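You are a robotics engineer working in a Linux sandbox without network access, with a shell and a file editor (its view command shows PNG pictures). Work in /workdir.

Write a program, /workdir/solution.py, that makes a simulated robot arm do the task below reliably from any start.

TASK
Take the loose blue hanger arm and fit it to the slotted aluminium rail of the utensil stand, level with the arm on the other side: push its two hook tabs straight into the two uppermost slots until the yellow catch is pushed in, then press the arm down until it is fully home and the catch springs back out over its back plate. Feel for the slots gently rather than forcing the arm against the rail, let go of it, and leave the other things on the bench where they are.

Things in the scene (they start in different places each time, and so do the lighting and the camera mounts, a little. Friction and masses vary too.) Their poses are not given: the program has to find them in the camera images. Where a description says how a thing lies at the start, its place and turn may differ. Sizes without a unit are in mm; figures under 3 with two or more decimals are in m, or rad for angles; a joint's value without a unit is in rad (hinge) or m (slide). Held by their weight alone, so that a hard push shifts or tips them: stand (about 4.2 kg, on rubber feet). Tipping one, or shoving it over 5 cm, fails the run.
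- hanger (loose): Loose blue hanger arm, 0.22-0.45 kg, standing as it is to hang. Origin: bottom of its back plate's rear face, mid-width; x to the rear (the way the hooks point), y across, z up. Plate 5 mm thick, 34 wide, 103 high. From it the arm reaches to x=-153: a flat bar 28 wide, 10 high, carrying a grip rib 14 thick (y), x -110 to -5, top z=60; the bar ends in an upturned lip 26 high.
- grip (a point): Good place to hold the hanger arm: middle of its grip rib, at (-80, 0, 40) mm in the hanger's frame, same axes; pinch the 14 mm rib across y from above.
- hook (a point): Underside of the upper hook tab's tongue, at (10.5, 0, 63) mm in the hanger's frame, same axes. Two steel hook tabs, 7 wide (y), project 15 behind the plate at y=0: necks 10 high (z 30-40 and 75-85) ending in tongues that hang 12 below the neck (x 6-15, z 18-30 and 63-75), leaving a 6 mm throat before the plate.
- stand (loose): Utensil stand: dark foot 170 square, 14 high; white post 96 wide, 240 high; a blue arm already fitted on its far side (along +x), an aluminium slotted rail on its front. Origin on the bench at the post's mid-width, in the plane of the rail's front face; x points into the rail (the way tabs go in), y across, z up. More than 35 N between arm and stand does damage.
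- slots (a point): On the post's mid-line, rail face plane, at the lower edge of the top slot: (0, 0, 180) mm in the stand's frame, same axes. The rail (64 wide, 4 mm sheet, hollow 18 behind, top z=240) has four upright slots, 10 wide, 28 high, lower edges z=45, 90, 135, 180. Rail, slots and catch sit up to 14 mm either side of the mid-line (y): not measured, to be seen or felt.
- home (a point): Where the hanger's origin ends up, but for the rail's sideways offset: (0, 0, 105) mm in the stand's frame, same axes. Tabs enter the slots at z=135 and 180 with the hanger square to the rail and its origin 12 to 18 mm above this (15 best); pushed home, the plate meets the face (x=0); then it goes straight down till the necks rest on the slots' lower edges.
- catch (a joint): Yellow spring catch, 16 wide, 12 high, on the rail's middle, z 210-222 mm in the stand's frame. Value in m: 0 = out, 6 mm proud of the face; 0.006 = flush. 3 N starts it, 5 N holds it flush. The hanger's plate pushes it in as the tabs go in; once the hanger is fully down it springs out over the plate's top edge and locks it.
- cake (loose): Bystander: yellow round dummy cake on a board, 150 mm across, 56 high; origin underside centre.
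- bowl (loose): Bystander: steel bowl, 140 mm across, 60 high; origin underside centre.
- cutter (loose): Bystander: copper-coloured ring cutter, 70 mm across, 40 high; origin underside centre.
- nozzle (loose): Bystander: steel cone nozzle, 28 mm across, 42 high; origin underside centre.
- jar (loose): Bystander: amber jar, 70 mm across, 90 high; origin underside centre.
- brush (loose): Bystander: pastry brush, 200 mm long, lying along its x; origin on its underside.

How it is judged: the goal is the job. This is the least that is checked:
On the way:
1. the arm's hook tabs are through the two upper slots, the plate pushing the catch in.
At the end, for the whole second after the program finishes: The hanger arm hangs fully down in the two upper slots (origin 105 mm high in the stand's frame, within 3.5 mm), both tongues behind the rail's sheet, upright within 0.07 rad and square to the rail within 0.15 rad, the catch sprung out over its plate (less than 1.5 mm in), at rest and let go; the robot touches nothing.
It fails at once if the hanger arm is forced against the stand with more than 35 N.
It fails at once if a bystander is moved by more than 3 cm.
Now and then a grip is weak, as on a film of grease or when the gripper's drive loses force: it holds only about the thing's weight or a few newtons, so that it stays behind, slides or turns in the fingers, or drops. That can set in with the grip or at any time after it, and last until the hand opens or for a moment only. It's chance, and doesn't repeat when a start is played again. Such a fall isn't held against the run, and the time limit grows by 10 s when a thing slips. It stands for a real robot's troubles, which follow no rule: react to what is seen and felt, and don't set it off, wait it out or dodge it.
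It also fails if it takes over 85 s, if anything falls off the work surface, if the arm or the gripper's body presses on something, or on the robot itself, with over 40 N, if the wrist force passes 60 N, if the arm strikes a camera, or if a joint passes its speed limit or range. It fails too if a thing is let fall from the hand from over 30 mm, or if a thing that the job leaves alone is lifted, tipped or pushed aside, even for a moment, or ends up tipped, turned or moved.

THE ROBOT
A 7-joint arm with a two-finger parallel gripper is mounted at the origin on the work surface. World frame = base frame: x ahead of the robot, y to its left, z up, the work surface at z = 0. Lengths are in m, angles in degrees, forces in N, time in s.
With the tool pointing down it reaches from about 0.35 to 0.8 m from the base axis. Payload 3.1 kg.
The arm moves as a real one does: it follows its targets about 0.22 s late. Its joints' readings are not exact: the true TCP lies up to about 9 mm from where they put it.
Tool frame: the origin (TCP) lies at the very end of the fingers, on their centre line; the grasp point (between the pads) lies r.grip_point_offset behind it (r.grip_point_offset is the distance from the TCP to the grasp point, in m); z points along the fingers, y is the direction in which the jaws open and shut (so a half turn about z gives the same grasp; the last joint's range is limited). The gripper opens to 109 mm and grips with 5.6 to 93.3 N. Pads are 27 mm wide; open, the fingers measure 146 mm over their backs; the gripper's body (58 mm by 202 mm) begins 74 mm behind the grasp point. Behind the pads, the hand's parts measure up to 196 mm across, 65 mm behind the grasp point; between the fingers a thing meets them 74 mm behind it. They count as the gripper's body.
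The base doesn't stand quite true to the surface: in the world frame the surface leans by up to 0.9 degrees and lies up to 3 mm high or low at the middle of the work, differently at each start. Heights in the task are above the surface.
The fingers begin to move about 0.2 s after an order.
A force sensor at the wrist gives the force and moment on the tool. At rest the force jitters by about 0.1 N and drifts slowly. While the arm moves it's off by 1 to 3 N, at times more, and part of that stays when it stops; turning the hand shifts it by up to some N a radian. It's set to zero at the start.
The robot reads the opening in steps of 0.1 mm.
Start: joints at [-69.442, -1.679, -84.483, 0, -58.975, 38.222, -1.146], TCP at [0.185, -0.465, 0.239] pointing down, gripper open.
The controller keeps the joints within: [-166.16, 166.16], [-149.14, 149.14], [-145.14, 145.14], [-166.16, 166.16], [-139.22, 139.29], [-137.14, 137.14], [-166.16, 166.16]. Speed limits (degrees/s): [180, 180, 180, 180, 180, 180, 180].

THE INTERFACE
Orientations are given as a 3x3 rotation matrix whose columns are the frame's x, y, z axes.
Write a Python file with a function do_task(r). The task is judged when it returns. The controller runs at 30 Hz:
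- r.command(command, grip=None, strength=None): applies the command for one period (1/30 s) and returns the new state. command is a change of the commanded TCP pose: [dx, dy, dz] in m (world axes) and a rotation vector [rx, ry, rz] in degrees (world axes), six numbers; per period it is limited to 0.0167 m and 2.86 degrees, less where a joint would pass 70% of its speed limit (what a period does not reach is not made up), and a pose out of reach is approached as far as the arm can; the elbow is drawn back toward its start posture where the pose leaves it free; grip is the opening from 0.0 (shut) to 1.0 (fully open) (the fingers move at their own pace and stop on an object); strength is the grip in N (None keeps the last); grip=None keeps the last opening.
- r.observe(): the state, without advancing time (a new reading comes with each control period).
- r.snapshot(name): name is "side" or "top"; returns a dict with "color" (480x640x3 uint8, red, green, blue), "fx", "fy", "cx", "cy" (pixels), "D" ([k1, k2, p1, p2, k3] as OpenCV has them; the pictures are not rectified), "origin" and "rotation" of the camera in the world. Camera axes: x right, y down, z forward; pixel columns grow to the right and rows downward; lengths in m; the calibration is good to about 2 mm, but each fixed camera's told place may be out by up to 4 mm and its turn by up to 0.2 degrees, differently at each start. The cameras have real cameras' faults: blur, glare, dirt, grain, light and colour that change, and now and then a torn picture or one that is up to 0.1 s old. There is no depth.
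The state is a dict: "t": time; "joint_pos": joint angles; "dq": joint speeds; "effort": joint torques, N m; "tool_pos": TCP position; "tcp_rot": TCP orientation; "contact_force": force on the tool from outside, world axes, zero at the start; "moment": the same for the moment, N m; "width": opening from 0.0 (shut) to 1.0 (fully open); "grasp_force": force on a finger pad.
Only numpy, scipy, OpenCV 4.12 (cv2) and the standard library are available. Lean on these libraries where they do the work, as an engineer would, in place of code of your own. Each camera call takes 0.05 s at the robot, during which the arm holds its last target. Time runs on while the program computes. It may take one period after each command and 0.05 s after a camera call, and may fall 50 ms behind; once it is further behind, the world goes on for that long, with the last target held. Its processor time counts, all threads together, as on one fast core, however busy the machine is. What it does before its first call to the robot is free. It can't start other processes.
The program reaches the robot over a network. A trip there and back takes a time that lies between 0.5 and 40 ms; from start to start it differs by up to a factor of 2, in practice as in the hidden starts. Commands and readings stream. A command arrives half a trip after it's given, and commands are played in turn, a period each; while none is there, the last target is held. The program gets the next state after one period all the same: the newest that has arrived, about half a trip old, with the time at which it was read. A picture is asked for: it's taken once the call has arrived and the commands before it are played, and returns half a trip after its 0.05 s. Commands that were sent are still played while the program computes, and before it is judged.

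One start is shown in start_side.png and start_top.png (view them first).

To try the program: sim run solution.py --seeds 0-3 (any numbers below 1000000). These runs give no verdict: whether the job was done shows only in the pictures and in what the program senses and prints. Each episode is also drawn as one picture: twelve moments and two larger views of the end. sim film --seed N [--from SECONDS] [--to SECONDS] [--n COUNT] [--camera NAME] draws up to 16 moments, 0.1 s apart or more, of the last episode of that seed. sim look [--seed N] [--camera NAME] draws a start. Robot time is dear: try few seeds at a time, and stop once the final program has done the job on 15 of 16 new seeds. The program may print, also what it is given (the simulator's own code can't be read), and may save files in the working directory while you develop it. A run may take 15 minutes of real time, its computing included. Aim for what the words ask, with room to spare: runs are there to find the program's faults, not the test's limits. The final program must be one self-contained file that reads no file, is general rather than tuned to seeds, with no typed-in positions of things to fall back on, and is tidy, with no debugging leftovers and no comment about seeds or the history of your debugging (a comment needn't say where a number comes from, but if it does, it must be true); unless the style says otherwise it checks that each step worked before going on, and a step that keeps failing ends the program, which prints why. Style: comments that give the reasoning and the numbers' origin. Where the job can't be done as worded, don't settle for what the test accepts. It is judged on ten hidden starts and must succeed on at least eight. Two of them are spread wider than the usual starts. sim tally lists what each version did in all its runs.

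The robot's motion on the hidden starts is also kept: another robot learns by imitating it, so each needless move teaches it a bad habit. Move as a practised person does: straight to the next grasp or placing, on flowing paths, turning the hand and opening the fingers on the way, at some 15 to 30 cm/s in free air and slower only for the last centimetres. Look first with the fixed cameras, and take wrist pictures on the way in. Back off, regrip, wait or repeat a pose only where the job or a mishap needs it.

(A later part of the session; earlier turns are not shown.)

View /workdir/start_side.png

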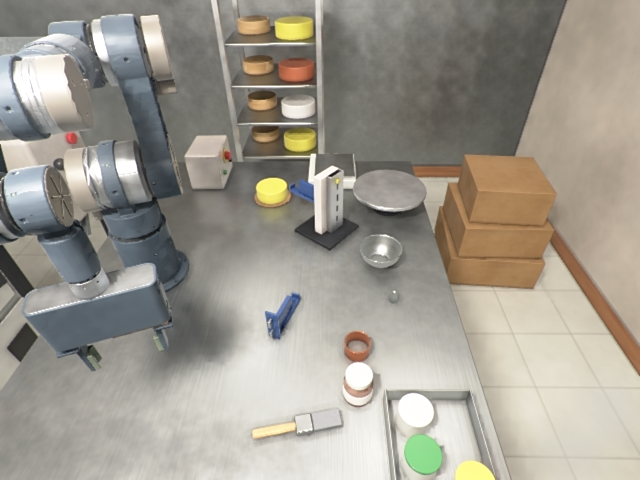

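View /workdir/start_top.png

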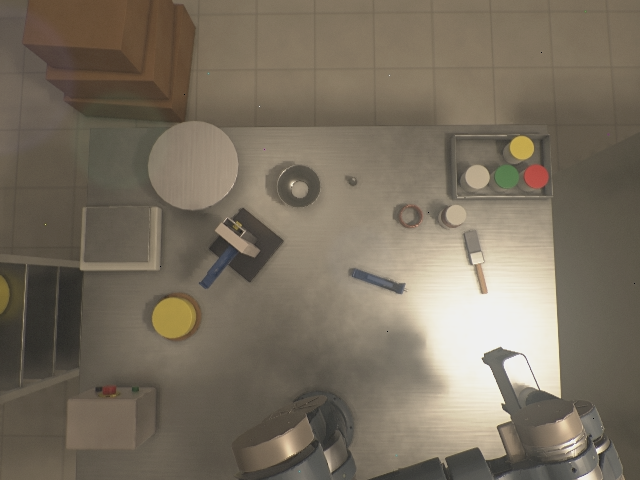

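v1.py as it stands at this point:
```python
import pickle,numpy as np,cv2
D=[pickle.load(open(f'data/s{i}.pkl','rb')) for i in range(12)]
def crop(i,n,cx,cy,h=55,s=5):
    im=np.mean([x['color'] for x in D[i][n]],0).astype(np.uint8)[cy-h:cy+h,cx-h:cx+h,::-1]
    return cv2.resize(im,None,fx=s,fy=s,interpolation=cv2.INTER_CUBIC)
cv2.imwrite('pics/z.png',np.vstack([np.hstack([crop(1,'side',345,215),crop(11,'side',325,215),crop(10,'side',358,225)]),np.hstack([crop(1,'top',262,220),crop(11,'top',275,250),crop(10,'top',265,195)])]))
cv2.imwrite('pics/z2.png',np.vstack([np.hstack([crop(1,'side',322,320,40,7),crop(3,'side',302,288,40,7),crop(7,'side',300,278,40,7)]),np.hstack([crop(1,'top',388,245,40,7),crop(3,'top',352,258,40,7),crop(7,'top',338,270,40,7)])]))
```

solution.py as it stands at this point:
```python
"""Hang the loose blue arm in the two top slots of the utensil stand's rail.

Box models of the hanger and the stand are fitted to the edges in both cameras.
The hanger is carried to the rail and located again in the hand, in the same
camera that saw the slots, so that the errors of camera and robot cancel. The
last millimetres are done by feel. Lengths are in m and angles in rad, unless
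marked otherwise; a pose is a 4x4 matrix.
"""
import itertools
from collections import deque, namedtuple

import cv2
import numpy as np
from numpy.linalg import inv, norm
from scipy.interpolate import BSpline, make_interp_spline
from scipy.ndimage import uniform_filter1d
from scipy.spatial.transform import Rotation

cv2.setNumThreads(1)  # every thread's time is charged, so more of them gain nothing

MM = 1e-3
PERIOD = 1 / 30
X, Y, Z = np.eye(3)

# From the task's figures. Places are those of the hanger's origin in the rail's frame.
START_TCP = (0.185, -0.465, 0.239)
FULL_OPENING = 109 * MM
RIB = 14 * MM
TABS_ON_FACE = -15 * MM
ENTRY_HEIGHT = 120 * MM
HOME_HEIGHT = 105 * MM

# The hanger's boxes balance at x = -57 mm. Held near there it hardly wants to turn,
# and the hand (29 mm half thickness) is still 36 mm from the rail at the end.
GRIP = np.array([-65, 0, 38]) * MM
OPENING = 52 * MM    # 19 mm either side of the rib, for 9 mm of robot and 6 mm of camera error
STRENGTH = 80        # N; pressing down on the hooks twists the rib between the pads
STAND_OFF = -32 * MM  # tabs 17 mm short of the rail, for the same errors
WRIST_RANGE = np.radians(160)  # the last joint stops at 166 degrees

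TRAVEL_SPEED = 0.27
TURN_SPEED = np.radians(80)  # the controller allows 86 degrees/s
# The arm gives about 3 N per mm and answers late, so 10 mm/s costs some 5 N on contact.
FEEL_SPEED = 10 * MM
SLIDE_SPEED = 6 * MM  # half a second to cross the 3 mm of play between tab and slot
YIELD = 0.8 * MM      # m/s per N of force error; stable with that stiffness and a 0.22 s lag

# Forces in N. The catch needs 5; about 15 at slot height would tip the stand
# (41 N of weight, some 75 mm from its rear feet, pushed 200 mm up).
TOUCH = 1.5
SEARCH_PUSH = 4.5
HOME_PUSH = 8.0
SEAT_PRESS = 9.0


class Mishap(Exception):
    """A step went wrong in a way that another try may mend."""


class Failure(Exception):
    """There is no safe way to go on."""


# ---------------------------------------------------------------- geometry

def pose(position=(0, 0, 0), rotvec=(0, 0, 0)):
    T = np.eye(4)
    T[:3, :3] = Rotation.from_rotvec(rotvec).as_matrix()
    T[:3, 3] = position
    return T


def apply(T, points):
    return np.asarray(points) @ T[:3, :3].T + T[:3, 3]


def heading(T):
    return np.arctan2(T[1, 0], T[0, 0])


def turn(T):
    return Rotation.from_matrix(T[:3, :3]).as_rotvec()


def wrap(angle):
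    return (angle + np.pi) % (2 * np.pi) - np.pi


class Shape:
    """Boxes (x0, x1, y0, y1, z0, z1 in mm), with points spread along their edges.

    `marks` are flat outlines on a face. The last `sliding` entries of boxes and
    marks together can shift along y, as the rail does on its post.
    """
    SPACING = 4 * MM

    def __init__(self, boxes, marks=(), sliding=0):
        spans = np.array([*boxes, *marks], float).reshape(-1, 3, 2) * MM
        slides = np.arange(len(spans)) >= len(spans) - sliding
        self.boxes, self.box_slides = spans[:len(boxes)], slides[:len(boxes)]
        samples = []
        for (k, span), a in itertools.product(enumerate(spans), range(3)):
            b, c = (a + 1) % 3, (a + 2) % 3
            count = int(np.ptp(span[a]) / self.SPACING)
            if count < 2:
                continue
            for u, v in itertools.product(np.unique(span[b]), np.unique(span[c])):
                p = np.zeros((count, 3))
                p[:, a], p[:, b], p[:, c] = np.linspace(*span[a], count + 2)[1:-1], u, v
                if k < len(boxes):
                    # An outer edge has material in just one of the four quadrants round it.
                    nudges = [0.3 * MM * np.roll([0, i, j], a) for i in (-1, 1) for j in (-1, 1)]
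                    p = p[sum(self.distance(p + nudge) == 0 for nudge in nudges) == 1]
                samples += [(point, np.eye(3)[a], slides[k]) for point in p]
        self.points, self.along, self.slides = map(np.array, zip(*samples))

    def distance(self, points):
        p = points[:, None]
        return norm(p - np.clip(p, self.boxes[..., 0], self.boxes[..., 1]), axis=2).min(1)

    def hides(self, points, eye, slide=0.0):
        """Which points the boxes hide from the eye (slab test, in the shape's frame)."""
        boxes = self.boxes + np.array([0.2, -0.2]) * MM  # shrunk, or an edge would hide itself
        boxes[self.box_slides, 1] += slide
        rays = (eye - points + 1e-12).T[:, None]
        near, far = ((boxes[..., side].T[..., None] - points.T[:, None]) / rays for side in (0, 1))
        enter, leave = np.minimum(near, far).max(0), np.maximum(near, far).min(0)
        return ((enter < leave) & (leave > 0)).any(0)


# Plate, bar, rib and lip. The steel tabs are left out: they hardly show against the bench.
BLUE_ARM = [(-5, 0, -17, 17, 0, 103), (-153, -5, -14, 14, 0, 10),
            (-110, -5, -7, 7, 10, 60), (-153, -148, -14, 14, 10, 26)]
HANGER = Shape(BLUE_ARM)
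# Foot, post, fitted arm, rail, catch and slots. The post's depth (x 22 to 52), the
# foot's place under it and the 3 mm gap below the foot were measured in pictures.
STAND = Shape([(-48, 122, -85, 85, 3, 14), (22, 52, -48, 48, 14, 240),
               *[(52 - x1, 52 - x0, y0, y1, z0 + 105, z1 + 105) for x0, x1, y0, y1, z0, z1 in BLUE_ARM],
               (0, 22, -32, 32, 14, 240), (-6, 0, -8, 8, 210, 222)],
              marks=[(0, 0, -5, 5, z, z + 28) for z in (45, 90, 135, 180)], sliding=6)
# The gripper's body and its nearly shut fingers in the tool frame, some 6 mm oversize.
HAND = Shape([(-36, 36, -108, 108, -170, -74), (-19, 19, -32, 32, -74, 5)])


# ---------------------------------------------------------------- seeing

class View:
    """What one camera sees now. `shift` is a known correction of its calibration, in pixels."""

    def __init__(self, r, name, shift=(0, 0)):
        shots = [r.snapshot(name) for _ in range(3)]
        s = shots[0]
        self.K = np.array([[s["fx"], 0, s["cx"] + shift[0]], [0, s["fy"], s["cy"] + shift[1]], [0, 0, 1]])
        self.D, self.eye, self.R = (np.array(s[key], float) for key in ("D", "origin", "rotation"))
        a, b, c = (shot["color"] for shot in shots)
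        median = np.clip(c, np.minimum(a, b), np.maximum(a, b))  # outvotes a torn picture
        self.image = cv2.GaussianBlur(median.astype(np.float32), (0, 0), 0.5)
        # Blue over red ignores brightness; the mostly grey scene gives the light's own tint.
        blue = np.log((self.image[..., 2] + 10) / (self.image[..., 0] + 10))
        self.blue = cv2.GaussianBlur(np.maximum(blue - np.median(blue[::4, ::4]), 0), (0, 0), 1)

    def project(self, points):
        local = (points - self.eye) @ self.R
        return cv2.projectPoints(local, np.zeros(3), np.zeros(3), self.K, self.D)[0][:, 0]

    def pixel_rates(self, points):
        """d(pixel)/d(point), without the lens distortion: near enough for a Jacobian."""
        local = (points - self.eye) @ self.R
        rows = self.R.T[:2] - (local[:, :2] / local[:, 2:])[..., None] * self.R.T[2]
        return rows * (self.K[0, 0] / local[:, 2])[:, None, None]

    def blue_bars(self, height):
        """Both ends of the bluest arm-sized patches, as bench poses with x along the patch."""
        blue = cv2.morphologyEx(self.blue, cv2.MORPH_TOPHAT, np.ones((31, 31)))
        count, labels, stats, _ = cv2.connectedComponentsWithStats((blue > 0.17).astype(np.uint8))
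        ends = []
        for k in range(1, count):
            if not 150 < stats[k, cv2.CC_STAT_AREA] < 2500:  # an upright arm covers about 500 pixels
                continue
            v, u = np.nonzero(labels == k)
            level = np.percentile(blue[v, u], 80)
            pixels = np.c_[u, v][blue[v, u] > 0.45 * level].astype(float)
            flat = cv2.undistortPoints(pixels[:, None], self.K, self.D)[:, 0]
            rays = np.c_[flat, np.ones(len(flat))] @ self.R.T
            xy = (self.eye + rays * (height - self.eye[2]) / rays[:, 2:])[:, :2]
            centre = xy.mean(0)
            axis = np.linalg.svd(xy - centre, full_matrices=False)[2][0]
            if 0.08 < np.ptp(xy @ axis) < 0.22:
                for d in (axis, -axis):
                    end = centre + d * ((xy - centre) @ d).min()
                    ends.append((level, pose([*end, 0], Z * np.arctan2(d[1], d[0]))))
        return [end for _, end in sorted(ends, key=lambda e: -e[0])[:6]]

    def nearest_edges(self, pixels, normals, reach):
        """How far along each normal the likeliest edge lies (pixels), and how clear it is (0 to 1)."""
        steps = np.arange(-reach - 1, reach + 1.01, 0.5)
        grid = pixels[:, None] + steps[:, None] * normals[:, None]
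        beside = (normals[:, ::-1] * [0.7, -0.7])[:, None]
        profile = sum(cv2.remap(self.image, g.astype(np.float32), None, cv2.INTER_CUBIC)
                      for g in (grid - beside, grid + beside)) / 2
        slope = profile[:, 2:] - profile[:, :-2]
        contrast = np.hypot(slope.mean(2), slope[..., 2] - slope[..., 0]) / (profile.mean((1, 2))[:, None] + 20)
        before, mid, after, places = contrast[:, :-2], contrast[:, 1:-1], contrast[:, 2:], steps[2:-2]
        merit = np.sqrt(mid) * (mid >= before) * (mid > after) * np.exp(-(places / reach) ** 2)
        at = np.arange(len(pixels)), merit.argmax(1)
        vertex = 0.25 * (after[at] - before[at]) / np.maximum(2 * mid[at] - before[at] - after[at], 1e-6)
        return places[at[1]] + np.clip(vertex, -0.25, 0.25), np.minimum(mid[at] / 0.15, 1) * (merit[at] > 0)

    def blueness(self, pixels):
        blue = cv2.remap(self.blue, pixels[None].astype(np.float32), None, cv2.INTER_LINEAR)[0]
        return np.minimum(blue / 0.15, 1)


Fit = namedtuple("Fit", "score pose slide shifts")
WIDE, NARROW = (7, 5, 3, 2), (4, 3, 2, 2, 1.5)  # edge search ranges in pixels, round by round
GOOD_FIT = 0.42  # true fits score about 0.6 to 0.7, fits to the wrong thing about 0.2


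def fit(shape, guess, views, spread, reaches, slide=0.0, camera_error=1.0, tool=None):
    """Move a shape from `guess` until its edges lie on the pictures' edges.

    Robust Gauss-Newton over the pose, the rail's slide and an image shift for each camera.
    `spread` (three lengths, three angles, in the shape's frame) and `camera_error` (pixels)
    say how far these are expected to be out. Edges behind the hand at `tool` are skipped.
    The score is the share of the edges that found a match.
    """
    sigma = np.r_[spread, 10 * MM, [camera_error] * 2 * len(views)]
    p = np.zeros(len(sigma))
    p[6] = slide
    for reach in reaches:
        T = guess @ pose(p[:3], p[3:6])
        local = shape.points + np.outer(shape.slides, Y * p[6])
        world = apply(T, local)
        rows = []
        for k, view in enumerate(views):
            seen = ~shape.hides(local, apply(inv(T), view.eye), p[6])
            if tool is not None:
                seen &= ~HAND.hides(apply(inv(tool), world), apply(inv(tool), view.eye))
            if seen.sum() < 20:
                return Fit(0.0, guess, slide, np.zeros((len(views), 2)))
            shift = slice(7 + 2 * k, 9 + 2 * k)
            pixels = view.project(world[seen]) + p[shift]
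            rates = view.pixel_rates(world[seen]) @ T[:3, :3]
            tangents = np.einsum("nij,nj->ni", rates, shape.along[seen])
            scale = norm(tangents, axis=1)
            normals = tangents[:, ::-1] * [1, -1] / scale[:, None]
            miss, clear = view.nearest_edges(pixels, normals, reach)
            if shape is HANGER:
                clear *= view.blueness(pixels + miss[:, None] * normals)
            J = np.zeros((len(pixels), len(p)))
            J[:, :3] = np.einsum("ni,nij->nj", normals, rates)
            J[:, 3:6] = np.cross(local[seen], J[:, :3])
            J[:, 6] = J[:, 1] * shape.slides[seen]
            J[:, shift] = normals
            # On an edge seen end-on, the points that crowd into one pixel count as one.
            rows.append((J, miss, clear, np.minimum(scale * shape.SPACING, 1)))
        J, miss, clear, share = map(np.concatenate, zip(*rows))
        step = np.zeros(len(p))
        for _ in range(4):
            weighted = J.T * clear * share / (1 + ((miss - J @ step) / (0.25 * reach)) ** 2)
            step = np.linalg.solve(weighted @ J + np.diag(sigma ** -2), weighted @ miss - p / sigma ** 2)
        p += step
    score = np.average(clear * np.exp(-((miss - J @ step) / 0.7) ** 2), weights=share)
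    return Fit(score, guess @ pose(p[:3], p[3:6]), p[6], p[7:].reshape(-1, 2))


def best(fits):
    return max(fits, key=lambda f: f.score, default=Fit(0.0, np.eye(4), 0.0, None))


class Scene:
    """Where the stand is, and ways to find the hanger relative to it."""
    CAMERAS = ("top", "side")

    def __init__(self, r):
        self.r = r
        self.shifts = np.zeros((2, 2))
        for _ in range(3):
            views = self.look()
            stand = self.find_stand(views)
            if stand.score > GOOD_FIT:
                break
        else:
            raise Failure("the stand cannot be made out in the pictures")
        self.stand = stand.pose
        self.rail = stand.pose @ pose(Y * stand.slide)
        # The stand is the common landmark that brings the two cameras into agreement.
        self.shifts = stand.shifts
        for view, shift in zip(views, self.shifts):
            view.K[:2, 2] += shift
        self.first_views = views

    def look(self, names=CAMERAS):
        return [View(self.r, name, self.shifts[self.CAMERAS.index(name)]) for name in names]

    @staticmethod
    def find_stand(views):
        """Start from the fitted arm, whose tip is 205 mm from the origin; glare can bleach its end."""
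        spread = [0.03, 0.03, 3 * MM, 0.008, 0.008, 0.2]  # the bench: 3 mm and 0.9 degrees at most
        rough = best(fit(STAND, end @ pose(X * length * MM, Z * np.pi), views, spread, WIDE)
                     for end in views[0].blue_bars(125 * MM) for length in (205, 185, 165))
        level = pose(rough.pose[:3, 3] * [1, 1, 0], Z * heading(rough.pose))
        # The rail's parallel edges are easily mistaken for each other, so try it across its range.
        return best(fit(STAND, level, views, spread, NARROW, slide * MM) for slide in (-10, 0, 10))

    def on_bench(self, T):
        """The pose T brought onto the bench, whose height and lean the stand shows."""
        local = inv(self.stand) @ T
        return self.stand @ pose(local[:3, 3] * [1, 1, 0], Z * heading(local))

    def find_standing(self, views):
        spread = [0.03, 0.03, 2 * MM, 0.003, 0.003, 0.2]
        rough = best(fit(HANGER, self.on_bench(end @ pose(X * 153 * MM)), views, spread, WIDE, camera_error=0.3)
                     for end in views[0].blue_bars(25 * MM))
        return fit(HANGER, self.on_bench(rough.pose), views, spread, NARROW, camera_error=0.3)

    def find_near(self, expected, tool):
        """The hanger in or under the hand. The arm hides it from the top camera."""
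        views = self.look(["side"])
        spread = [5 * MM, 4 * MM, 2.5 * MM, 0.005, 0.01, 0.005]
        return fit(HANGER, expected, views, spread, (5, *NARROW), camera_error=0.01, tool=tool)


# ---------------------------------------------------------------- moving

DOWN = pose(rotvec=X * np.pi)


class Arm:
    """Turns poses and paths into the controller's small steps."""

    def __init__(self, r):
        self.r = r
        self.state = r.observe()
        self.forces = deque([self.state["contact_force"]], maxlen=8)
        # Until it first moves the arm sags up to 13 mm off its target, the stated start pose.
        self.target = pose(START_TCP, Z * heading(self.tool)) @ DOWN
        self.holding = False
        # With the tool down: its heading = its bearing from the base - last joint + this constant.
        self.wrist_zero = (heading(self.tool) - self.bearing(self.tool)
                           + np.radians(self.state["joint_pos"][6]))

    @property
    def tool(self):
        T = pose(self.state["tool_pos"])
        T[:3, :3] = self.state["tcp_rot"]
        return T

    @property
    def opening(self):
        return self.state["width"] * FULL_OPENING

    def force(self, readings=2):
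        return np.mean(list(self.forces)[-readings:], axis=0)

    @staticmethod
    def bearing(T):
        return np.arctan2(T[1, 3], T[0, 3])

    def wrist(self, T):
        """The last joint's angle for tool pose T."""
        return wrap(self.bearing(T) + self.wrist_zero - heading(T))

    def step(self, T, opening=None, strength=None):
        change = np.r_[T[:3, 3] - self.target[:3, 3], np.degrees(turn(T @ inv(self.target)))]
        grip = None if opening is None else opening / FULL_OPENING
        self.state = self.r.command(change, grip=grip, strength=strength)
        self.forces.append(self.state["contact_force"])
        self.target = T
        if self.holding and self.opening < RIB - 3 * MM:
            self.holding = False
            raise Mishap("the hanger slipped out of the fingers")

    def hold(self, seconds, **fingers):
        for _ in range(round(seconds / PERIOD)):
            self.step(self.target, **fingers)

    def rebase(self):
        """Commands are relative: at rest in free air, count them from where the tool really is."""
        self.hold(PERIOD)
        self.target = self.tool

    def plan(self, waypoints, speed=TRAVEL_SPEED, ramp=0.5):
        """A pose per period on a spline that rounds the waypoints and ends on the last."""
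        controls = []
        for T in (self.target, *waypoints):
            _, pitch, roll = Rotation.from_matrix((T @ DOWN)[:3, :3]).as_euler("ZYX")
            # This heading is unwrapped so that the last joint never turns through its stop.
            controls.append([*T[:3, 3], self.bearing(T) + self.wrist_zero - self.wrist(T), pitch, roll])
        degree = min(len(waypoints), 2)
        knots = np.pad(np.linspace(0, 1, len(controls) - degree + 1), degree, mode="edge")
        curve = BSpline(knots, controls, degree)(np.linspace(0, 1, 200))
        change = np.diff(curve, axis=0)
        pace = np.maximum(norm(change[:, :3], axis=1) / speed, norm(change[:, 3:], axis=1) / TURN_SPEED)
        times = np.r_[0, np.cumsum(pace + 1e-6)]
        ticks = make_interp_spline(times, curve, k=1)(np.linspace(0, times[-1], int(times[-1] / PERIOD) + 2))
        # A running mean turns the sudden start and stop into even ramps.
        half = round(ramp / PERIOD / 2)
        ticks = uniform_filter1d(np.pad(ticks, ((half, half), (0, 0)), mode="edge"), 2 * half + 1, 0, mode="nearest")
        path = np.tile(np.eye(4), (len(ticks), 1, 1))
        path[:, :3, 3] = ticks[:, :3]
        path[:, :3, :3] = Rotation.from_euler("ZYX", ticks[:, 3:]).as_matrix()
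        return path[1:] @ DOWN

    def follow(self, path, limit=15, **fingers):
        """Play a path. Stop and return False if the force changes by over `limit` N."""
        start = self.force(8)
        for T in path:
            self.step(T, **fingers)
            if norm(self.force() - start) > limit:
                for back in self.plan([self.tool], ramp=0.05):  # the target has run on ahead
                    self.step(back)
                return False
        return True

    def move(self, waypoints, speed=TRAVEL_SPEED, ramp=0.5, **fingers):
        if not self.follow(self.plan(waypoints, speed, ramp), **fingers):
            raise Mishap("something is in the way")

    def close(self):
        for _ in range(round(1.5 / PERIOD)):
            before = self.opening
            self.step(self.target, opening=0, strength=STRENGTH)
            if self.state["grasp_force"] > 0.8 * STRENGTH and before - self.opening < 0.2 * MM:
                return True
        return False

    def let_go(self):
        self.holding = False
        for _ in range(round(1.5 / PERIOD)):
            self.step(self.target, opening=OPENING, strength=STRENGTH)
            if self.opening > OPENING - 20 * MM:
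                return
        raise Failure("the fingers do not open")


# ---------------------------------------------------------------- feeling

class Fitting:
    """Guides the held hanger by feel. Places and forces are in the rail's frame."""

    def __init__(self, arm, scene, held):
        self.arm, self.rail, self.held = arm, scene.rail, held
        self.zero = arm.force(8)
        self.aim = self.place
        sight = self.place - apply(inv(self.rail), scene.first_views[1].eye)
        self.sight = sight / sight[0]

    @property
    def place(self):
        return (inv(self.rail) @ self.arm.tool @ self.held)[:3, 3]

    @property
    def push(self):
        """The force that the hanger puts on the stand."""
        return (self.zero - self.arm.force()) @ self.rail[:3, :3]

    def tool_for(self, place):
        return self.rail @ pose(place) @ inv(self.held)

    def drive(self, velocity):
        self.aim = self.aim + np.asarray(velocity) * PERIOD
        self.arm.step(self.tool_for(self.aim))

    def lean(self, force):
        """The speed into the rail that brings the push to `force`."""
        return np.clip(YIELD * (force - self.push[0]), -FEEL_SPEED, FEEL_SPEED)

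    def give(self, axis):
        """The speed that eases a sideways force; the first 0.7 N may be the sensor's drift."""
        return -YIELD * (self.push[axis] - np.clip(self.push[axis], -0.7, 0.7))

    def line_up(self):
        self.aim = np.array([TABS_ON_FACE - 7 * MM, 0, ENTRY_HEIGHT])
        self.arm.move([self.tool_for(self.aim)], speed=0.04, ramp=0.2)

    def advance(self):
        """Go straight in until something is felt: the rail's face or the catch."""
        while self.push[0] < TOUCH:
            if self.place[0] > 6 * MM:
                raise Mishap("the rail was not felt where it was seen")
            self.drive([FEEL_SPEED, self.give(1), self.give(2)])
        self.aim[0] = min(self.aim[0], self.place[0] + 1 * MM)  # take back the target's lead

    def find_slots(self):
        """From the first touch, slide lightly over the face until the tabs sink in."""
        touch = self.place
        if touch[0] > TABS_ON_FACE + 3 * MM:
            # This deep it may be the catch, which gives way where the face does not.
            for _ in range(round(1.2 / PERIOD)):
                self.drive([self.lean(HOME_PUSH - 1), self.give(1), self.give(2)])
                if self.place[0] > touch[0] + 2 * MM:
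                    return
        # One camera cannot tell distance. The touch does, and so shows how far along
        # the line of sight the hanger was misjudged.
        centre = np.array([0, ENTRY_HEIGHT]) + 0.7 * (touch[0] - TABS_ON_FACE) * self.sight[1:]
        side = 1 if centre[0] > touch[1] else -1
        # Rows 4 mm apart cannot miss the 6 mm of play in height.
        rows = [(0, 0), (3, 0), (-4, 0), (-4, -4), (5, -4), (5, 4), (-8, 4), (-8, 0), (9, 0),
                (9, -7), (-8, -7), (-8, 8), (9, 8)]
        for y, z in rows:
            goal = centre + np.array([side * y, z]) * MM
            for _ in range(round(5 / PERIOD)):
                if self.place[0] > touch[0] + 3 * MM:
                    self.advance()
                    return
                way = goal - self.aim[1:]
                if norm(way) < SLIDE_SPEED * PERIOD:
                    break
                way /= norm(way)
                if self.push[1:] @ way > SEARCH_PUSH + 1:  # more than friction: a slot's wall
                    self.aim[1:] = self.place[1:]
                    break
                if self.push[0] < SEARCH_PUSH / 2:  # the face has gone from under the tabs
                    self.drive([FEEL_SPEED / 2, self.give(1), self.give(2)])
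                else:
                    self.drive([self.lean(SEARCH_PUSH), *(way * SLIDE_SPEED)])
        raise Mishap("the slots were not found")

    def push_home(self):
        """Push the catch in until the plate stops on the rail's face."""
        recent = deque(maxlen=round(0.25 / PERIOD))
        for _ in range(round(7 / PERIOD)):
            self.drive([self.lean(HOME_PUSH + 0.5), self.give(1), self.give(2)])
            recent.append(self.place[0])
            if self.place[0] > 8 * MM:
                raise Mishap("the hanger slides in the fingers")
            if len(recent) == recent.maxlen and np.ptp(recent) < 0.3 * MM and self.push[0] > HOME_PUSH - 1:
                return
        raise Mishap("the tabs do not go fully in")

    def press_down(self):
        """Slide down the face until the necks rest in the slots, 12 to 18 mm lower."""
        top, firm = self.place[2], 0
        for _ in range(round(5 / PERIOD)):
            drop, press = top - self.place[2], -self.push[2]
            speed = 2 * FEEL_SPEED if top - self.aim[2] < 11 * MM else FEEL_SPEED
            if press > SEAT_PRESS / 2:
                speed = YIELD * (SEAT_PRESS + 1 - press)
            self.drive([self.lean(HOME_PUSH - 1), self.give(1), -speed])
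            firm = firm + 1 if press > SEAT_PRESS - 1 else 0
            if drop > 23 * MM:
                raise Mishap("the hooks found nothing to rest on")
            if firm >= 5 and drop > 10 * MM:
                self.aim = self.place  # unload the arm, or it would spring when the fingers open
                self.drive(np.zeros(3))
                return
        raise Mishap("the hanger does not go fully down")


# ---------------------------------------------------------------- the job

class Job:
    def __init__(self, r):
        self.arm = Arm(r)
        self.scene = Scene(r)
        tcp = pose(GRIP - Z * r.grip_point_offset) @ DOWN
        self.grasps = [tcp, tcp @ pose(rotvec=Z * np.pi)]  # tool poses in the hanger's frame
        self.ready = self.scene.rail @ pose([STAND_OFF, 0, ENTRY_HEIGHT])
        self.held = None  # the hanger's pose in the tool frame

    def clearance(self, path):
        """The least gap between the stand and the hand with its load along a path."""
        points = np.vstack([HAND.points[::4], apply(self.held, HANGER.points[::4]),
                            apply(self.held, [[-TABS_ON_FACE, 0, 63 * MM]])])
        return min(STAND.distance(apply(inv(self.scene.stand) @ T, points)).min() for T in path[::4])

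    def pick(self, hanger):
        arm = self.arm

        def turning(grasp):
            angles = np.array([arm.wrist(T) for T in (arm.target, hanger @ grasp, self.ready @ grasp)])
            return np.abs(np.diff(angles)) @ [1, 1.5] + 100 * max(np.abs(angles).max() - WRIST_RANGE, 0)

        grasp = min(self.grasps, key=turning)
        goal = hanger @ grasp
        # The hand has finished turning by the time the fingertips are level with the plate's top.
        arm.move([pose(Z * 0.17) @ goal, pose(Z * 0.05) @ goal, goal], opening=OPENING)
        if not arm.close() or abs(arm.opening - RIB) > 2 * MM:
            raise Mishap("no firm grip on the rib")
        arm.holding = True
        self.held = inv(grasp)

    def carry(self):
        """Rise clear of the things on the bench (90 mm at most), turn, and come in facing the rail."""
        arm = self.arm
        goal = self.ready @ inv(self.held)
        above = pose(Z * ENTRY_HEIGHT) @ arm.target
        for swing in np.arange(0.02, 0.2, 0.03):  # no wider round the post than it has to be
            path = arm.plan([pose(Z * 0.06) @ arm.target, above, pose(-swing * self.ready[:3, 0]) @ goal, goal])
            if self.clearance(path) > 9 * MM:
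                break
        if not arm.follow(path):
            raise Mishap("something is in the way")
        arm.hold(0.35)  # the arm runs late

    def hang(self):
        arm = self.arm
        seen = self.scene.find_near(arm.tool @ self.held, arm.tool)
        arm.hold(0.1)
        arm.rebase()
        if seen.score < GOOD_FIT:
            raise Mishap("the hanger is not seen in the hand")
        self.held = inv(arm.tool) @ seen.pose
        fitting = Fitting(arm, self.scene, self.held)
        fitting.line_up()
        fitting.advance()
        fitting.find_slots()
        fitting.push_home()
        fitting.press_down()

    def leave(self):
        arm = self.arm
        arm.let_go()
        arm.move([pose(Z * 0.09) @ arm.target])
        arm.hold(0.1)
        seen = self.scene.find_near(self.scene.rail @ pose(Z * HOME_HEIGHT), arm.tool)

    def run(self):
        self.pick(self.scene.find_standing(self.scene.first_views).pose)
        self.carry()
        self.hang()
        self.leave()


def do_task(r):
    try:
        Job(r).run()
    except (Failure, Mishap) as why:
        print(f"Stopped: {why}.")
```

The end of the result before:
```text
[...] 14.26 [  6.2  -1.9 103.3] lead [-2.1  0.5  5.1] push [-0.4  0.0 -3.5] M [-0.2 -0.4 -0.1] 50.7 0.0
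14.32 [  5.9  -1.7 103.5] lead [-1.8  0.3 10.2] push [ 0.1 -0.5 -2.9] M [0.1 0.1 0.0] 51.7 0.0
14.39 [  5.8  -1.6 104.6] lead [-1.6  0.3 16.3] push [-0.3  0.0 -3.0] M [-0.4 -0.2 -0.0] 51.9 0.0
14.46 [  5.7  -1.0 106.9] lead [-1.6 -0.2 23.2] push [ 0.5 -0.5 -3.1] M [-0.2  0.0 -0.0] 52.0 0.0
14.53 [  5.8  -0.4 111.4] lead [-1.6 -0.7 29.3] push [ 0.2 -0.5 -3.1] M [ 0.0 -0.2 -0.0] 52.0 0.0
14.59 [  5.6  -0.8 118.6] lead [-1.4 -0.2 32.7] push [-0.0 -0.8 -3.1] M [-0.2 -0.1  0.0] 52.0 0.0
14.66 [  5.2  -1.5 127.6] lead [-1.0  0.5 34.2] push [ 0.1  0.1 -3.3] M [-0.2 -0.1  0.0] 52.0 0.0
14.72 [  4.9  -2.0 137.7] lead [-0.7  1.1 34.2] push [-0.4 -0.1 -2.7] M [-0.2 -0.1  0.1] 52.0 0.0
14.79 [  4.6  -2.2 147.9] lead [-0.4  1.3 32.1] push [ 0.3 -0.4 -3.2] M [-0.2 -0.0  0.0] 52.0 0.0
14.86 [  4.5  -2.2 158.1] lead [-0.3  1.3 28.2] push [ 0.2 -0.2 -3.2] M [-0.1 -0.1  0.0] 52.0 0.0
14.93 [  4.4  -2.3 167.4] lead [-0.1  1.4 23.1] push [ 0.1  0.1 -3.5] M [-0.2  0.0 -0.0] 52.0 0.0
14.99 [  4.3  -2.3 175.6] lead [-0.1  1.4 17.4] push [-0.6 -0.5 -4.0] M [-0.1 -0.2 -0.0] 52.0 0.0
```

```bash
cd /workdir; python3 - <<'E'
s=open('solution.py').read()
def rep(a,b):
    global s
    assert s.count(a)==1,(s.count(a),a)
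    s=s.replace(a,b)
def between(a,b,new):
    global s
    i=s.index(a); j=s.index(b,i) if b else len(s)
    s=s[:i]+new+s[j:]

between("# The hanger's boxes balance","WRIST_RANGE",'''FINGER_GAP = 19 * MM  # either side of what is grasped, for 9 mm of robot and 6 mm of camera error
STAND_OFF = -32 * MM  # tabs 17 mm short of the rail, for the same errors
STRENGTH = 80         # N; pressing down on the hooks twists the rib between the pads
LOOSE = 6             # N; about the least there is: the bench can then level the hanger in the fingers
''')
rep('''class Shape:
''','''DOWN = pose(rotvec=X * np.pi)


class Shape:
''')
rep('''
DOWN = pose(rotvec=X * np.pi)


class Arm''','''
class Arm''')

between("    def find_standing","# ---------------------------------------------------------------- moving",'''    def find_loose(self, views, fallen=False):
        """The hanger on the bench. After a fall it may lie on its side, or partly on the stand's foot."""
        spread, rests = self.STANDING, [pose()]
        if fallen:
            spread = [0.03, 0.03, 0.03, 0.1, 0.1, 0.1]
            rests += [pose([0, side * 35 * MM, 17 * MM], X * side * np.pi / 2) @ pose(rotvec=Y * skew)
                      for side in (-1, 1) for skew in (0, 0.3)]  # an L-shaped patch's axis is askew
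        guesses = [self.on_bench(end) @ pose(X * (80 + slack) * MM) @ rest @ pose(X * 73 * MM)
                   for end in views[0].blue_bars(25 * MM) for rest in rests for slack in (-5, 8)]
        rough = [fit(HANGER, guess, views, spread, WIDE, camera_error=0.3) for guess in guesses]
        rough = [f for f in rough if apply(inv(self.stand), f.pose[:3, 3])[2] < 0.05]  # not the fitted arm
        return best(fit(HANGER, f.pose if fallen else self.on_bench(f.pose), views, spread, NARROW, camera_error=0.3)
                    for f in sorted(rough, key=lambda f: -f.score)[:3])

    def find_below_hand(self, guesses, spread, tool, views=None):
        """The hanger near one of the guesses, in the side camera: the arm hides it from the top one."""
        views = views or self.look(["side"])
        return best(fit(HANGER, guess, views, spread, (5, *NARROW), camera_error=0.01, tool=tool)
                    for guess in guesses)

    def find_on_rail(self, tool):
        """How high the hanger hangs in the top slots, or None if it does not."""
        guesses = [self.rail @ pose(Z * (HOME_HEIGHT + up * MM)) for up in (0, 9)]
        seen = self.find_below_hand(guesses, self.HOOKED, tool)
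        x, y, z = apply(inv(self.rail), seen.pose[:3, 3])
        return z if seen.score > GOOD_FIT and np.hypot(x, y) < 6 * MM else None


''')
rep('''    CAMERAS = ("top", "side")
''','''    CAMERAS = ("top", "side")
    # How far the hanger may be from where it is expected (see `fit`).
    STANDING = [0.03, 0.03, 2 * MM, 0.003, 0.003, 0.2]
    IN_HAND = [5 * MM, 4 * MM, 2.5 * MM, 0.005, 0.01, 0.005]
    SLIPPED = [10 * MM, 3 * MM, 10 * MM, 0.005, 0.15, 0.005]  # the flat pads still fix y, roll and yaw
    HOOKED = [1.5 * MM, 1.5 * MM, 8 * MM, 0.01, 0.02, 0.03]
''')
rep("GOOD_FIT = 0.42  # true fits score about 0.6 to 0.7, fits to the wrong thing about 0.2","GOOD_FIT = 0.38  # true fits score about 0.5 to 0.7, fits to something else mostly under 0.3")

rep("        self.holding = False\n        # With","        self.pinched = None  # the thickness between the pads while something is held\n        self.weak_periods = 0\n        # With")
between("        if self.holding and","    def hold(",'''        if self.pinched:
            if self.opening < self.pinched - 3 * MM:
                raise Mishap("the hanger slipped out of the fingers")
            self.weak_periods = self.weak_periods + 1 if self.state["grasp_force"] < STRENGTH / 4 else 0
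            if self.weak_periods > 3:
                raise Mishap("the grip has lost its force")

''')
rep('''        self.hold(PERIOD)
        self.target''','''        self.hold(seconds)
        self.target''')
rep("def rebase(self):","def rebase(self, seconds):")
between("    def follow(","# ---------------------------------------------------------------- feeling",'''    def follow(self, path, **fingers):
        """Play a path through free air. The load and the sensor's errors stay well under 22 N."""
        for T in path:
            self.step(T, **fingers)
            if norm(self.force()) > 22 and norm(self.force()) > norm(self.force(8)) + 1:
                raise Mishap("something is in the way")

    def move(self, waypoints, speed=TRAVEL_SPEED, ramp=0.5, **fingers):
        self.follow(self.plan(waypoints, speed, ramp), **fingers)

    def halt(self):
        """Call back the target, which runs ahead of the arm."""
        for T in self.plan([self.tool], speed=0.45, ramp=0):
            self.step(T)

    def lower(self, goal, force):
        """Creep to `goal`, but stop once the bench pushes back with `force`."""
        before = self.force(8)[2]
        for T in self.plan([goal], speed=1.5 * FEEL_SPEED, ramp=0.1):
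            self.step(T)
            if self.force()[2] - before > force:
                self.halt()
                return

    def close(self):
        """Shut the fingers, and tell whether they came to rest with a firm grip."""
        for _ in range(round(1.2 / PERIOD)):
            before = self.opening
            self.step(self.target, opening=0, strength=STRENGTH)
            if self.state["grasp_force"] > 0.8 * STRENGTH and abs(before - self.opening) < 0.2 * MM:
                return True
        return False

    def let_go(self):
        self.pinched = None
        wide = min(self.opening + 2 * FINGER_GAP, FULL_OPENING)
        for _ in range(round(2 / PERIOD)):
            self.step(self.target, opening=wide, strength=STRENGTH)
            if self.opening > wide - FINGER_GAP:
                return
        raise Failure("the fingers do not open")


''')

between("        # One camera cannot tell","    def push_home",'''        # One camera cannot tell distance. The touch does, and so hints how far along the line
        # of sight the hanger was misjudged. Half of the surprise is put down to that.
        centre = np.array([0, ENTRY_HEIGHT]) + 0.5 * (touch[0] - TABS_ON_FACE) * self.sight[1:]
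        side = 1 if centre[0] > touch[1] else -1
        inside = max(touch[0] + 3 * MM, TABS_ON_FACE + 6 * MM)
        # Ever wider rows (mm); 3.5 apart, they cannot miss the 6 mm of play in height.
        for y, z in [(4, 0), (-5, 0), (-5, 3.5), (6, 3.5), (6, -3.5), (-8, -3.5), (-8, 0), (9, 0),
                     (9, 7), (-8, 7), (-8, -7), (9, -7)]:
            if self.slide(centre + np.array([side * y, z]) * MM, touch[0], inside):
                self.advance()
                return
        raise Mishap("the slots were not found")

    def slide(self, goal, face, inside):
        """Slide over the face to `goal` (y, z); True if the tabs sink to depth `inside` on the way."""
        self.aim[1:] = self.place[1:]
        way = (goal - self.aim[1:]) / norm(goal - self.aim[1:])
        for _ in range(round(6 / PERIOD)):
            depth, left = self.place[0], goal - self.place[1:]
            if depth > inside:
                return True
            if self.push[0] < TOUCH:  # the face has gone from under the tabs
                self.drive([FEEL_SPEED if depth > face + 1 * MM else FEEL_SPEED / 2, self.give(1), self.give(2)])
            elif left @ way < 0.7 * MM or self.push[1:] @ way > SEARCH_PUSH + 1:
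                break  # arrived, or one tab has met its slot's wall: friction cannot push back so hard
            else:
                astray = left - (left @ way) * way
                self.drive([self.lean(SEARCH_PUSH), *(way * SLIDE_SPEED + astray)])
        return False

''')
rep("if self.place[0] > 8 * MM:","if self.place[0] > 10 * MM:")
between("    def press_down","# ---------------------------------------------------------------- the job",'''    def press_down(self, least_drop):
        """Slide down the face until the necks rest in the slots, 18 mm lower at most."""
        top, firm = self.place[2], 0
        for _ in range(round(4 / PERIOD)):
            drop, press = top - self.place[2], -self.push[2]
            speed = 2 * FEEL_SPEED if top - self.aim[2] < least_drop else FEEL_SPEED
            if press > SEAT_PRESS / 2:
                speed = YIELD * (SEAT_PRESS + 1 - press)
            self.drive([self.lean(HOME_PUSH - 1), self.give(1), -speed])
            firm = firm + 1 if press > SEAT_PRESS - 1 else 0
            if drop > 22 * MM:
                raise Mishap("no firm seat was felt")
            if firm >= 5 and drop >= least_drop:
                self.relax()
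                return
        raise Mishap("the hanger does not go fully down")

    def relax(self):
        """Unload the arm, or it would spring when the fingers open."""
        self.aim = self.place
        self.drive(np.zeros(3))

    def withdraw(self):
        """Draw the hand back from the rail; False if the hooks hold it there."""
        self.relax()
        while self.aim[0] > STAND_OFF:
            self.drive([-1.5 * FEEL_SPEED, self.give(1), 0])
            if self.push[0] < -SEARCH_PUSH:
                self.relax()
                return False
        return True


''')
between("class Job:",None,'''class Job:
    ATTEMPTS = 4

    def __init__(self, r):
        self.arm = Arm(r)
        self.lookout = self.arm.target  # from here the arm hides nothing from the cameras
        self.scene = Scene(r)
        self.tip = pose(Z * r.grip_point_offset)
        self.ready = self.scene.rail @ pose([STAND_OFF, 0, ENTRY_HEIGHT])
        self.spot = None     # where the hanger first stood: a place known to be free
        self.held = None     # the hanger's pose in the tool frame
        self.fitting = None  # set while the hanger may be touching the rail

    def round_stand(self, waypoints, movable):
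        """A path with one waypoint drawn back from the rail just far enough to pass the stand."""
        points = HAND.points[::4]
        if self.held is not None:
            points = np.vstack([points, apply(self.held, [*HANGER.points[::4], HOOK_TIP])])
        for swing in np.arange(0.02, 0.2, 0.03):
            way = list(waypoints)
            way[movable] = pose(-swing * self.scene.rail[:3, 0]) @ way[movable]
            path = self.arm.plan(way)
            # The ends may be near the rail; away from them the gap has to grow to 35 mm.
            from_ends = norm(path[::4, None, :3, 3] - path[[0, -1], :3, 3], axis=2).min(1)
            gaps = [self.scene.gap(apply(T, points)) for T in path[::4]]
            if np.all(gaps >= np.minimum(0.35 * from_ends, 35 * MM)):
                break
        return path

    def take(self, hanger, grasp, destination):
        """Grasp the hanger, with the hand that way round which needs the least turning."""
        arm = self.arm

        def turning(tool):
            angles = np.array([arm.wrist(T) for T in (arm.target, hanger @ tool, destination @ tool)])
            return np.abs(np.diff(angles)) @ [1, 1.5] + 100 * max(np.abs(angles).max() - WRIST_RANGE, 0)

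        tool = min((grasp.pose @ pose(rotvec=Z * half) @ self.tip for half in (0, np.pi)), key=turning)
        goal = hanger @ tool
        if self.scene.gap(apply(goal, HAND.points)) == 0:
            raise Failure("the hanger lies too close to the stand for the hand")
        # Curve in from above, so that the last part is straight along the fingers.
        height = np.clip(arm.target[2, 3] - goal[2, 3], 0, 0.17)
        arm.move([goal @ pose(-Z * height), goal @ pose(-Z * 0.3 * height), goal],
                 ramp=grasp.ramp, opening=grasp.thickness + 2 * FINGER_GAP)
        if not arm.close():
            print("The grip is weak; gripping again.")
            arm.let_go()
            if not arm.close():
                raise Mishap("the grip stays weak")
        if abs(arm.opening - grasp.thickness) > 2.5 * MM:
            raise Mishap("the fingers did not close on the right place")
        arm.pinched, self.held = grasp.thickness, inv(tool)

    def carry(self):
        """Rise clear of the things on the bench (90 mm at most), turn, and come in facing the rail."""
        arm = self.arm
        goal = self.ready @ inv(self.held)
        arm.follow(self.round_stand([pose(Z * 0.06) @ arm.target, pose(Z * 0.125) @ arm.target, goal, goal], 2))
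        arm.hold(0.35)  # the arm runs late

    def check_in_hand(self):
        """Measure how the hanger sits in the hand. If it cannot be made out, feel has to do."""
        arm, scene = self.arm, self.scene
        views = scene.look(["side"])
        arm.rebase(2 * PERIOD)
        tool, pivot = arm.tool, pose(RIB_GRASP.pose[:3, 3])
        expected = tool @ self.held
        seen = scene.find_below_hand([expected], scene.IN_HAND, tool, views)
        slips = [expected @ pivot @ pose(-Z * drop * MM, Y * pitch) @ inv(pivot)
                 for drop in (0, 15) for pitch in (-0.4, -0.15, 0, 0.15, 0.4, 0.7)]
        slipped = scene.find_below_hand(slips, scene.SLIPPED, tool, views)
        if slipped.score > max(seen.score + 0.08, GOOD_FIT):
            seen = slipped
        if seen.score > GOOD_FIT:
            moved = inv(expected @ pivot) @ seen.pose @ pivot
            if norm(turn(moved)) > 0.06 or abs(moved[2, 3]) > 7 * MM or abs(moved[0, 3]) > 18 * MM:
                raise Mishap("the hanger has shifted in the fingers")
            self.held = inv(tool) @ seen.pose

    def hang(self, hanger):
        self.take(hanger, RIB_GRASP, self.ready)
        self.carry()
        self.check_in_hand()
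        self.fitting = Fitting(self.arm, self.scene, self.held)
        self.fitting.line_up()
        self.fitting.advance()
        self.fitting.find_slots()
        self.fitting.push_home()
        self.fitting.press_down(least_drop=10 * MM)  # 12 mm by the drawing

    def reseat(self, height):
        """Press home a hanger that is hooked in but not fully down."""
        hanger = self.scene.rail @ pose(Z * height)
        unloaded = self.arm.force(8)
        self.take(hanger, RIB_GRASP, hanger)
        self.fitting = Fitting(self.arm, self.scene, self.held)
        self.fitting.zero = unloaded
        self.fitting.press_down(least_drop=0)

    def leave(self, distance=0.09):
        """Let go and draw the fingers straight back."""
        self.arm.let_go()
        self.held = self.fitting = None
        self.arm.move([self.arm.target @ pose(-Z * distance)])
        self.arm.hold(0.1)

    def set_down(self, place, hanging=10 * MM):
        """Put the hanger on the bench. It may hang lower than thought by up to `hanging`."""
        arm = self.arm
        goal = place @ inv(self.held)
        near = pose(Z * hanging) @ goal
        if norm(goal[:2, 3] - arm.target[:2, 3]) < 0.01:
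            arm.move([near])
        else:
            here, there = (at_height(T, max(T[2, 3], 0.17)) for T in (arm.target, goal))
            arm.follow(self.round_stand([here, here, there, pose(Z * 0.03) @ near, near], 1))
        arm.hold(0.4)
        arm.lower(pose(-Z * 6 * MM) @ goal, force=2)
        arm.pinched = None
        arm.hold(0.4, strength=LOOSE)
        if arm.target[2, 3] > goal[2, 3] + 3 * MM:
            arm.lower(goal, force=10)
        self.leave(0.12)

    def stand_up(self, lying):
        """Raise a hanger from its side: lay it ready on the free spot, then swing it up by its plate."""
        side = np.sign(lying[2, 1])
        # With its top pointing away from the base, the hand swings in the plane of the arm.
        middle = pose(apply(self.spot, -X * 70 * MM), Z * (self.arm.bearing(self.spot) + side * np.pi / 2))
        upright = self.scene.on_bench(middle) @ pose(X * 70 * MM)
        laid = upright @ pose([0, side * 45 * MM, 17 * MM], X * side * np.pi / 2)
        self.take(lying, flank_grasp(side), laid)
        self.set_down(laid)
        self.take(laid, plate_grasp(side), upright)
        self.set_down(upright)
        self.arm.move([at_height(pose(upright[:3, 3], Z * heading(self.arm.target)) @ DOWN, 0.2)])
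        return upright

    def locate(self, expected=None):
        """Find the hanger on the bench after a mishap, and see to it that it stands."""
        arm, scene = self.arm, self.scene
        for _ in range(3):
            if expected is not None:
                seen = scene.find_below_hand([expected], scene.STANDING, arm.tool)
                if seen.score > GOOD_FIT + 0.1:  # one camera alone has to be surer
                    return seen.pose
            high = at_height(arm.target, self.lookout[2, 3])
            arm.follow(self.round_stand([high, high, self.lookout], 1))
            arm.rebase(0.6)
            seen = scene.find_loose(scene.look(), fallen=True)
            expected = None
            if seen.score > GOOD_FIT and seen.pose[2, 2] > 0.9:
                return seen.pose
            if seen.score > GOOD_FIT and abs(seen.pose[2, 1]) > 0.9:
                expected = self.stand_up(seen.pose)
        raise Failure("the hanger is not found where it can be picked up")

    def recover(self):
        """Get the hand empty and clear. True if the hanger may have stayed on the rail."""
        arm = self.arm
        arm.pinched = None
        arm.halt()
        at_rail = self.fitting is not None
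        if at_rail:
            hooked = not self.fitting.withdraw() or self.scene.find_on_rail(arm.tool) is not None
        else:
            hooked = False
            arm.hold(0.3)
        if not hooked and self.held is not None and abs(arm.opening - RIB_GRASP.thickness) < 2.5 * MM:
            # Still in the fingers, but not to be trusted there: stand it down for a fresh grip.
            self.set_down(self.spot, hanging=45 * MM)
            return False
        self.leave(np.clip(0.22 - arm.target[2, 3], 0.01, 0.12))
        return at_rail

    def first_sight(self):
        views = self.scene.first_views
        for _ in range(3):
            seen = self.scene.find_loose(views)
            if seen.score > GOOD_FIT:
                return seen.pose
            views = self.scene.look()
        raise Failure("the loose hanger cannot be made out in the pictures")

    def is_home(self):
        """Look at the hanger on the rail, and press it down once more if it stands high."""
        for again in (True, False):
            height = self.scene.find_on_rail(self.arm.tool) or self.scene.find_on_rail(self.arm.tool)
            if height is None:
                return False
            if height < HOME_HEIGHT + 3 * MM:
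                return True
            if again:
                self.reseat(height)
                self.leave()
        raise Failure("the hanger is hooked in but will not go fully down")

    def run(self):
        self.spot = self.first_sight()
        on_rail = False
        for attempt in range(self.ATTEMPTS):
            try:
                if not on_rail:
                    self.hang(self.locate(self.spot) if attempt else self.spot)
                    self.leave()
                if self.is_home():
                    return
                print("The hanger is not seen on the rail.")
                on_rail = False
            except Mishap as why:
                print(f"Mishap: {why}.")
                on_rail = self.recover()
        raise Failure(f"not hung after {self.ATTEMPTS} attempts")


def do_task(r):
    try:
        Job(r).run()
        print("The hanger is home in the top slots.")
    except (Failure, Mishap) as why:
        print(f"Stopped: {why}.")
''')
rep("RIB = 14 * MM\n","HOOK_TIP = np.array([15, 0, 63]) * MM  # in the hanger's frame\n")
rep('''def heading(T):''','''def at_height(T, z):
    return pose(Z * (z - T[2, 3])) @ T


def heading(T):''')
rep('''    def on_bench(''','''    def gap(self, points):
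        return STAND.distance(apply(inv(self.stand), points)).min()

    def on_bench(''')
rep('''(-19, 19, -32, 32, -74, 5)])
''','''(-19, 19, -32, 32, -74, -5)])

# The pads' pose in the hanger's frame, what lies between them, and how softly (s) to arrive.
Grasp = namedtuple("Grasp", "pose thickness ramp")
# The hanger's boxes balance near x = -58 mm. Held close to that it hardly wants to turn,
# and the hand (29 mm half thickness) is still 36 mm from the rail at the end.
RIB_GRASP = Grasp(pose(np.array([-65, 0, 38]) * MM) @ DOWN, 14 * MM, 0.5)


def flank_grasp(side):
    """For a hanger lying with its `side` * y up: across bar and rib, fingertips 10 mm over the bench."""
    return Grasp(pose(np.array([-70, side * 5, 30]) * MM, X * side * np.pi / 2), 60 * MM, 0.9)


def plate_grasp(side):
    """Across the plate and the upper tab. The hand leans 40 degrees one way while the
    hanger lies, and 50 the other way once it stands, so its body clears the bench in both."""
    lean = pose(np.array([5, side * 6, 83]) * MM, X * side * np.radians(130))
    return Grasp(lean @ pose(rotvec=Z * np.pi / 2), 20 * MM, 0.9)
''')
rep("(-19, 19, -32, 32, -74, -5)","(-19, 19, -32, 32, -74, 3)")
open('solution.py','w').write(s)
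E
cat > off.py <<'E'
import pickle,time,glob,solution as S
from solution import *
np.set_printoptions(precision=2,suppress=True,linewidth=170)
class R:
    def __init__(s,d): s.d=d; s.i=0
    def snapshot(s,n): s.i+=1; return s.d[n][s.i%3]
if __name__=='__main__':
  for i in range(12):
    d=pickle.load(open(f'data/s{i}.pkl','rb')); t=time.process_time()
    sc=Scene(R(d)); h=sc.find_loose(sc.first_views); t1=time.process_time()
    fl=max(fit(HANGER,h.pose@pose(-X*x,Z*np.pi),sc.first_views,sc.STANDING,NARROW,camera_error=.3).score for x in(.145,.153,.16))
    t2=time.process_time();g=sc.find_loose(sc.first_views,True); E=inv(h.pose)@g.pose
    print(i,'%.2f flip %.2f t %.2f'%(h.score,fl,t1-t),'fallen %.2f'%g.score,E[:3,3]*1e3,np.degrees(turn(E)),'%.2f'%(time.process_time()-t2), sc.find_on_rail(None))
E
OMP_NUM_THREADS=1 python3 off.py
```

```text
0 0.63 flip 0.47 t 0.55 fallen 0.64 [ 0.8  -0.41  0.36] [-0.41 -0.57 -0.25] 0.40 None
1 0.67 flip 0.50 t 0.57 fallen 0.68 [-0.2   0.42 -0.91] [0.12 0.26 0.14] 0.40 None
2 0.57 flip 0.46 t 0.76 fallen 0.57 [-1.27 -0.11 -0.93] [ 0.18  0.53 -0.08] 0.65 None
3 0.71 flip 0.51 t 0.77 fallen 0.71 [-1.1  -0.39 -1.39] [-0.    0.7  -0.21] 0.62 None
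4 0.69 flip 0.55 t 0.61 fallen 0.71 [-0.3   0.39 -0.82] [ 1.41 -0.25  0.06] 0.59 None
5 0.57 flip 0.42 t 0.54 fallen 0.57 [-1.67  0.98 -5.48] [1.9  1.44 0.58] 0.42 None
6 0.70 flip 0.53 t 0.56 fallen 0.70 [-0.32  0.34 -0.32] [0.38 0.31 0.12] 0.44 None
7 0.69 flip 0.48 t 0.56 fallen 0.69 [ 0.12 -0.19  0.01] [-0.2  -0.2  -0.08] 0.43 None
8 0.66 flip 0.50 t 0.57 fallen 0.67 [0.11 0.41 1.08] [ 0.88 -0.28  0.15] 0.42 None
9 0.58 flip 0.46 t 0.55 fallen 0.62 [-0.81  0.69 -2.18] [1.99 0.6  0.22] 0.44 None
10 0.64 flip 0.46 t 0.56 fallen 0.64 [-0.62 -0.3  -1.07] [-0.58  0.39 -0.11] 0.42 None
11 0.62 flip 0.43 t 0.54 fallen 0.62 [-0.04 -0.24 -0.55] [-0.26 -0.14 -0.07] 0.43 None
```

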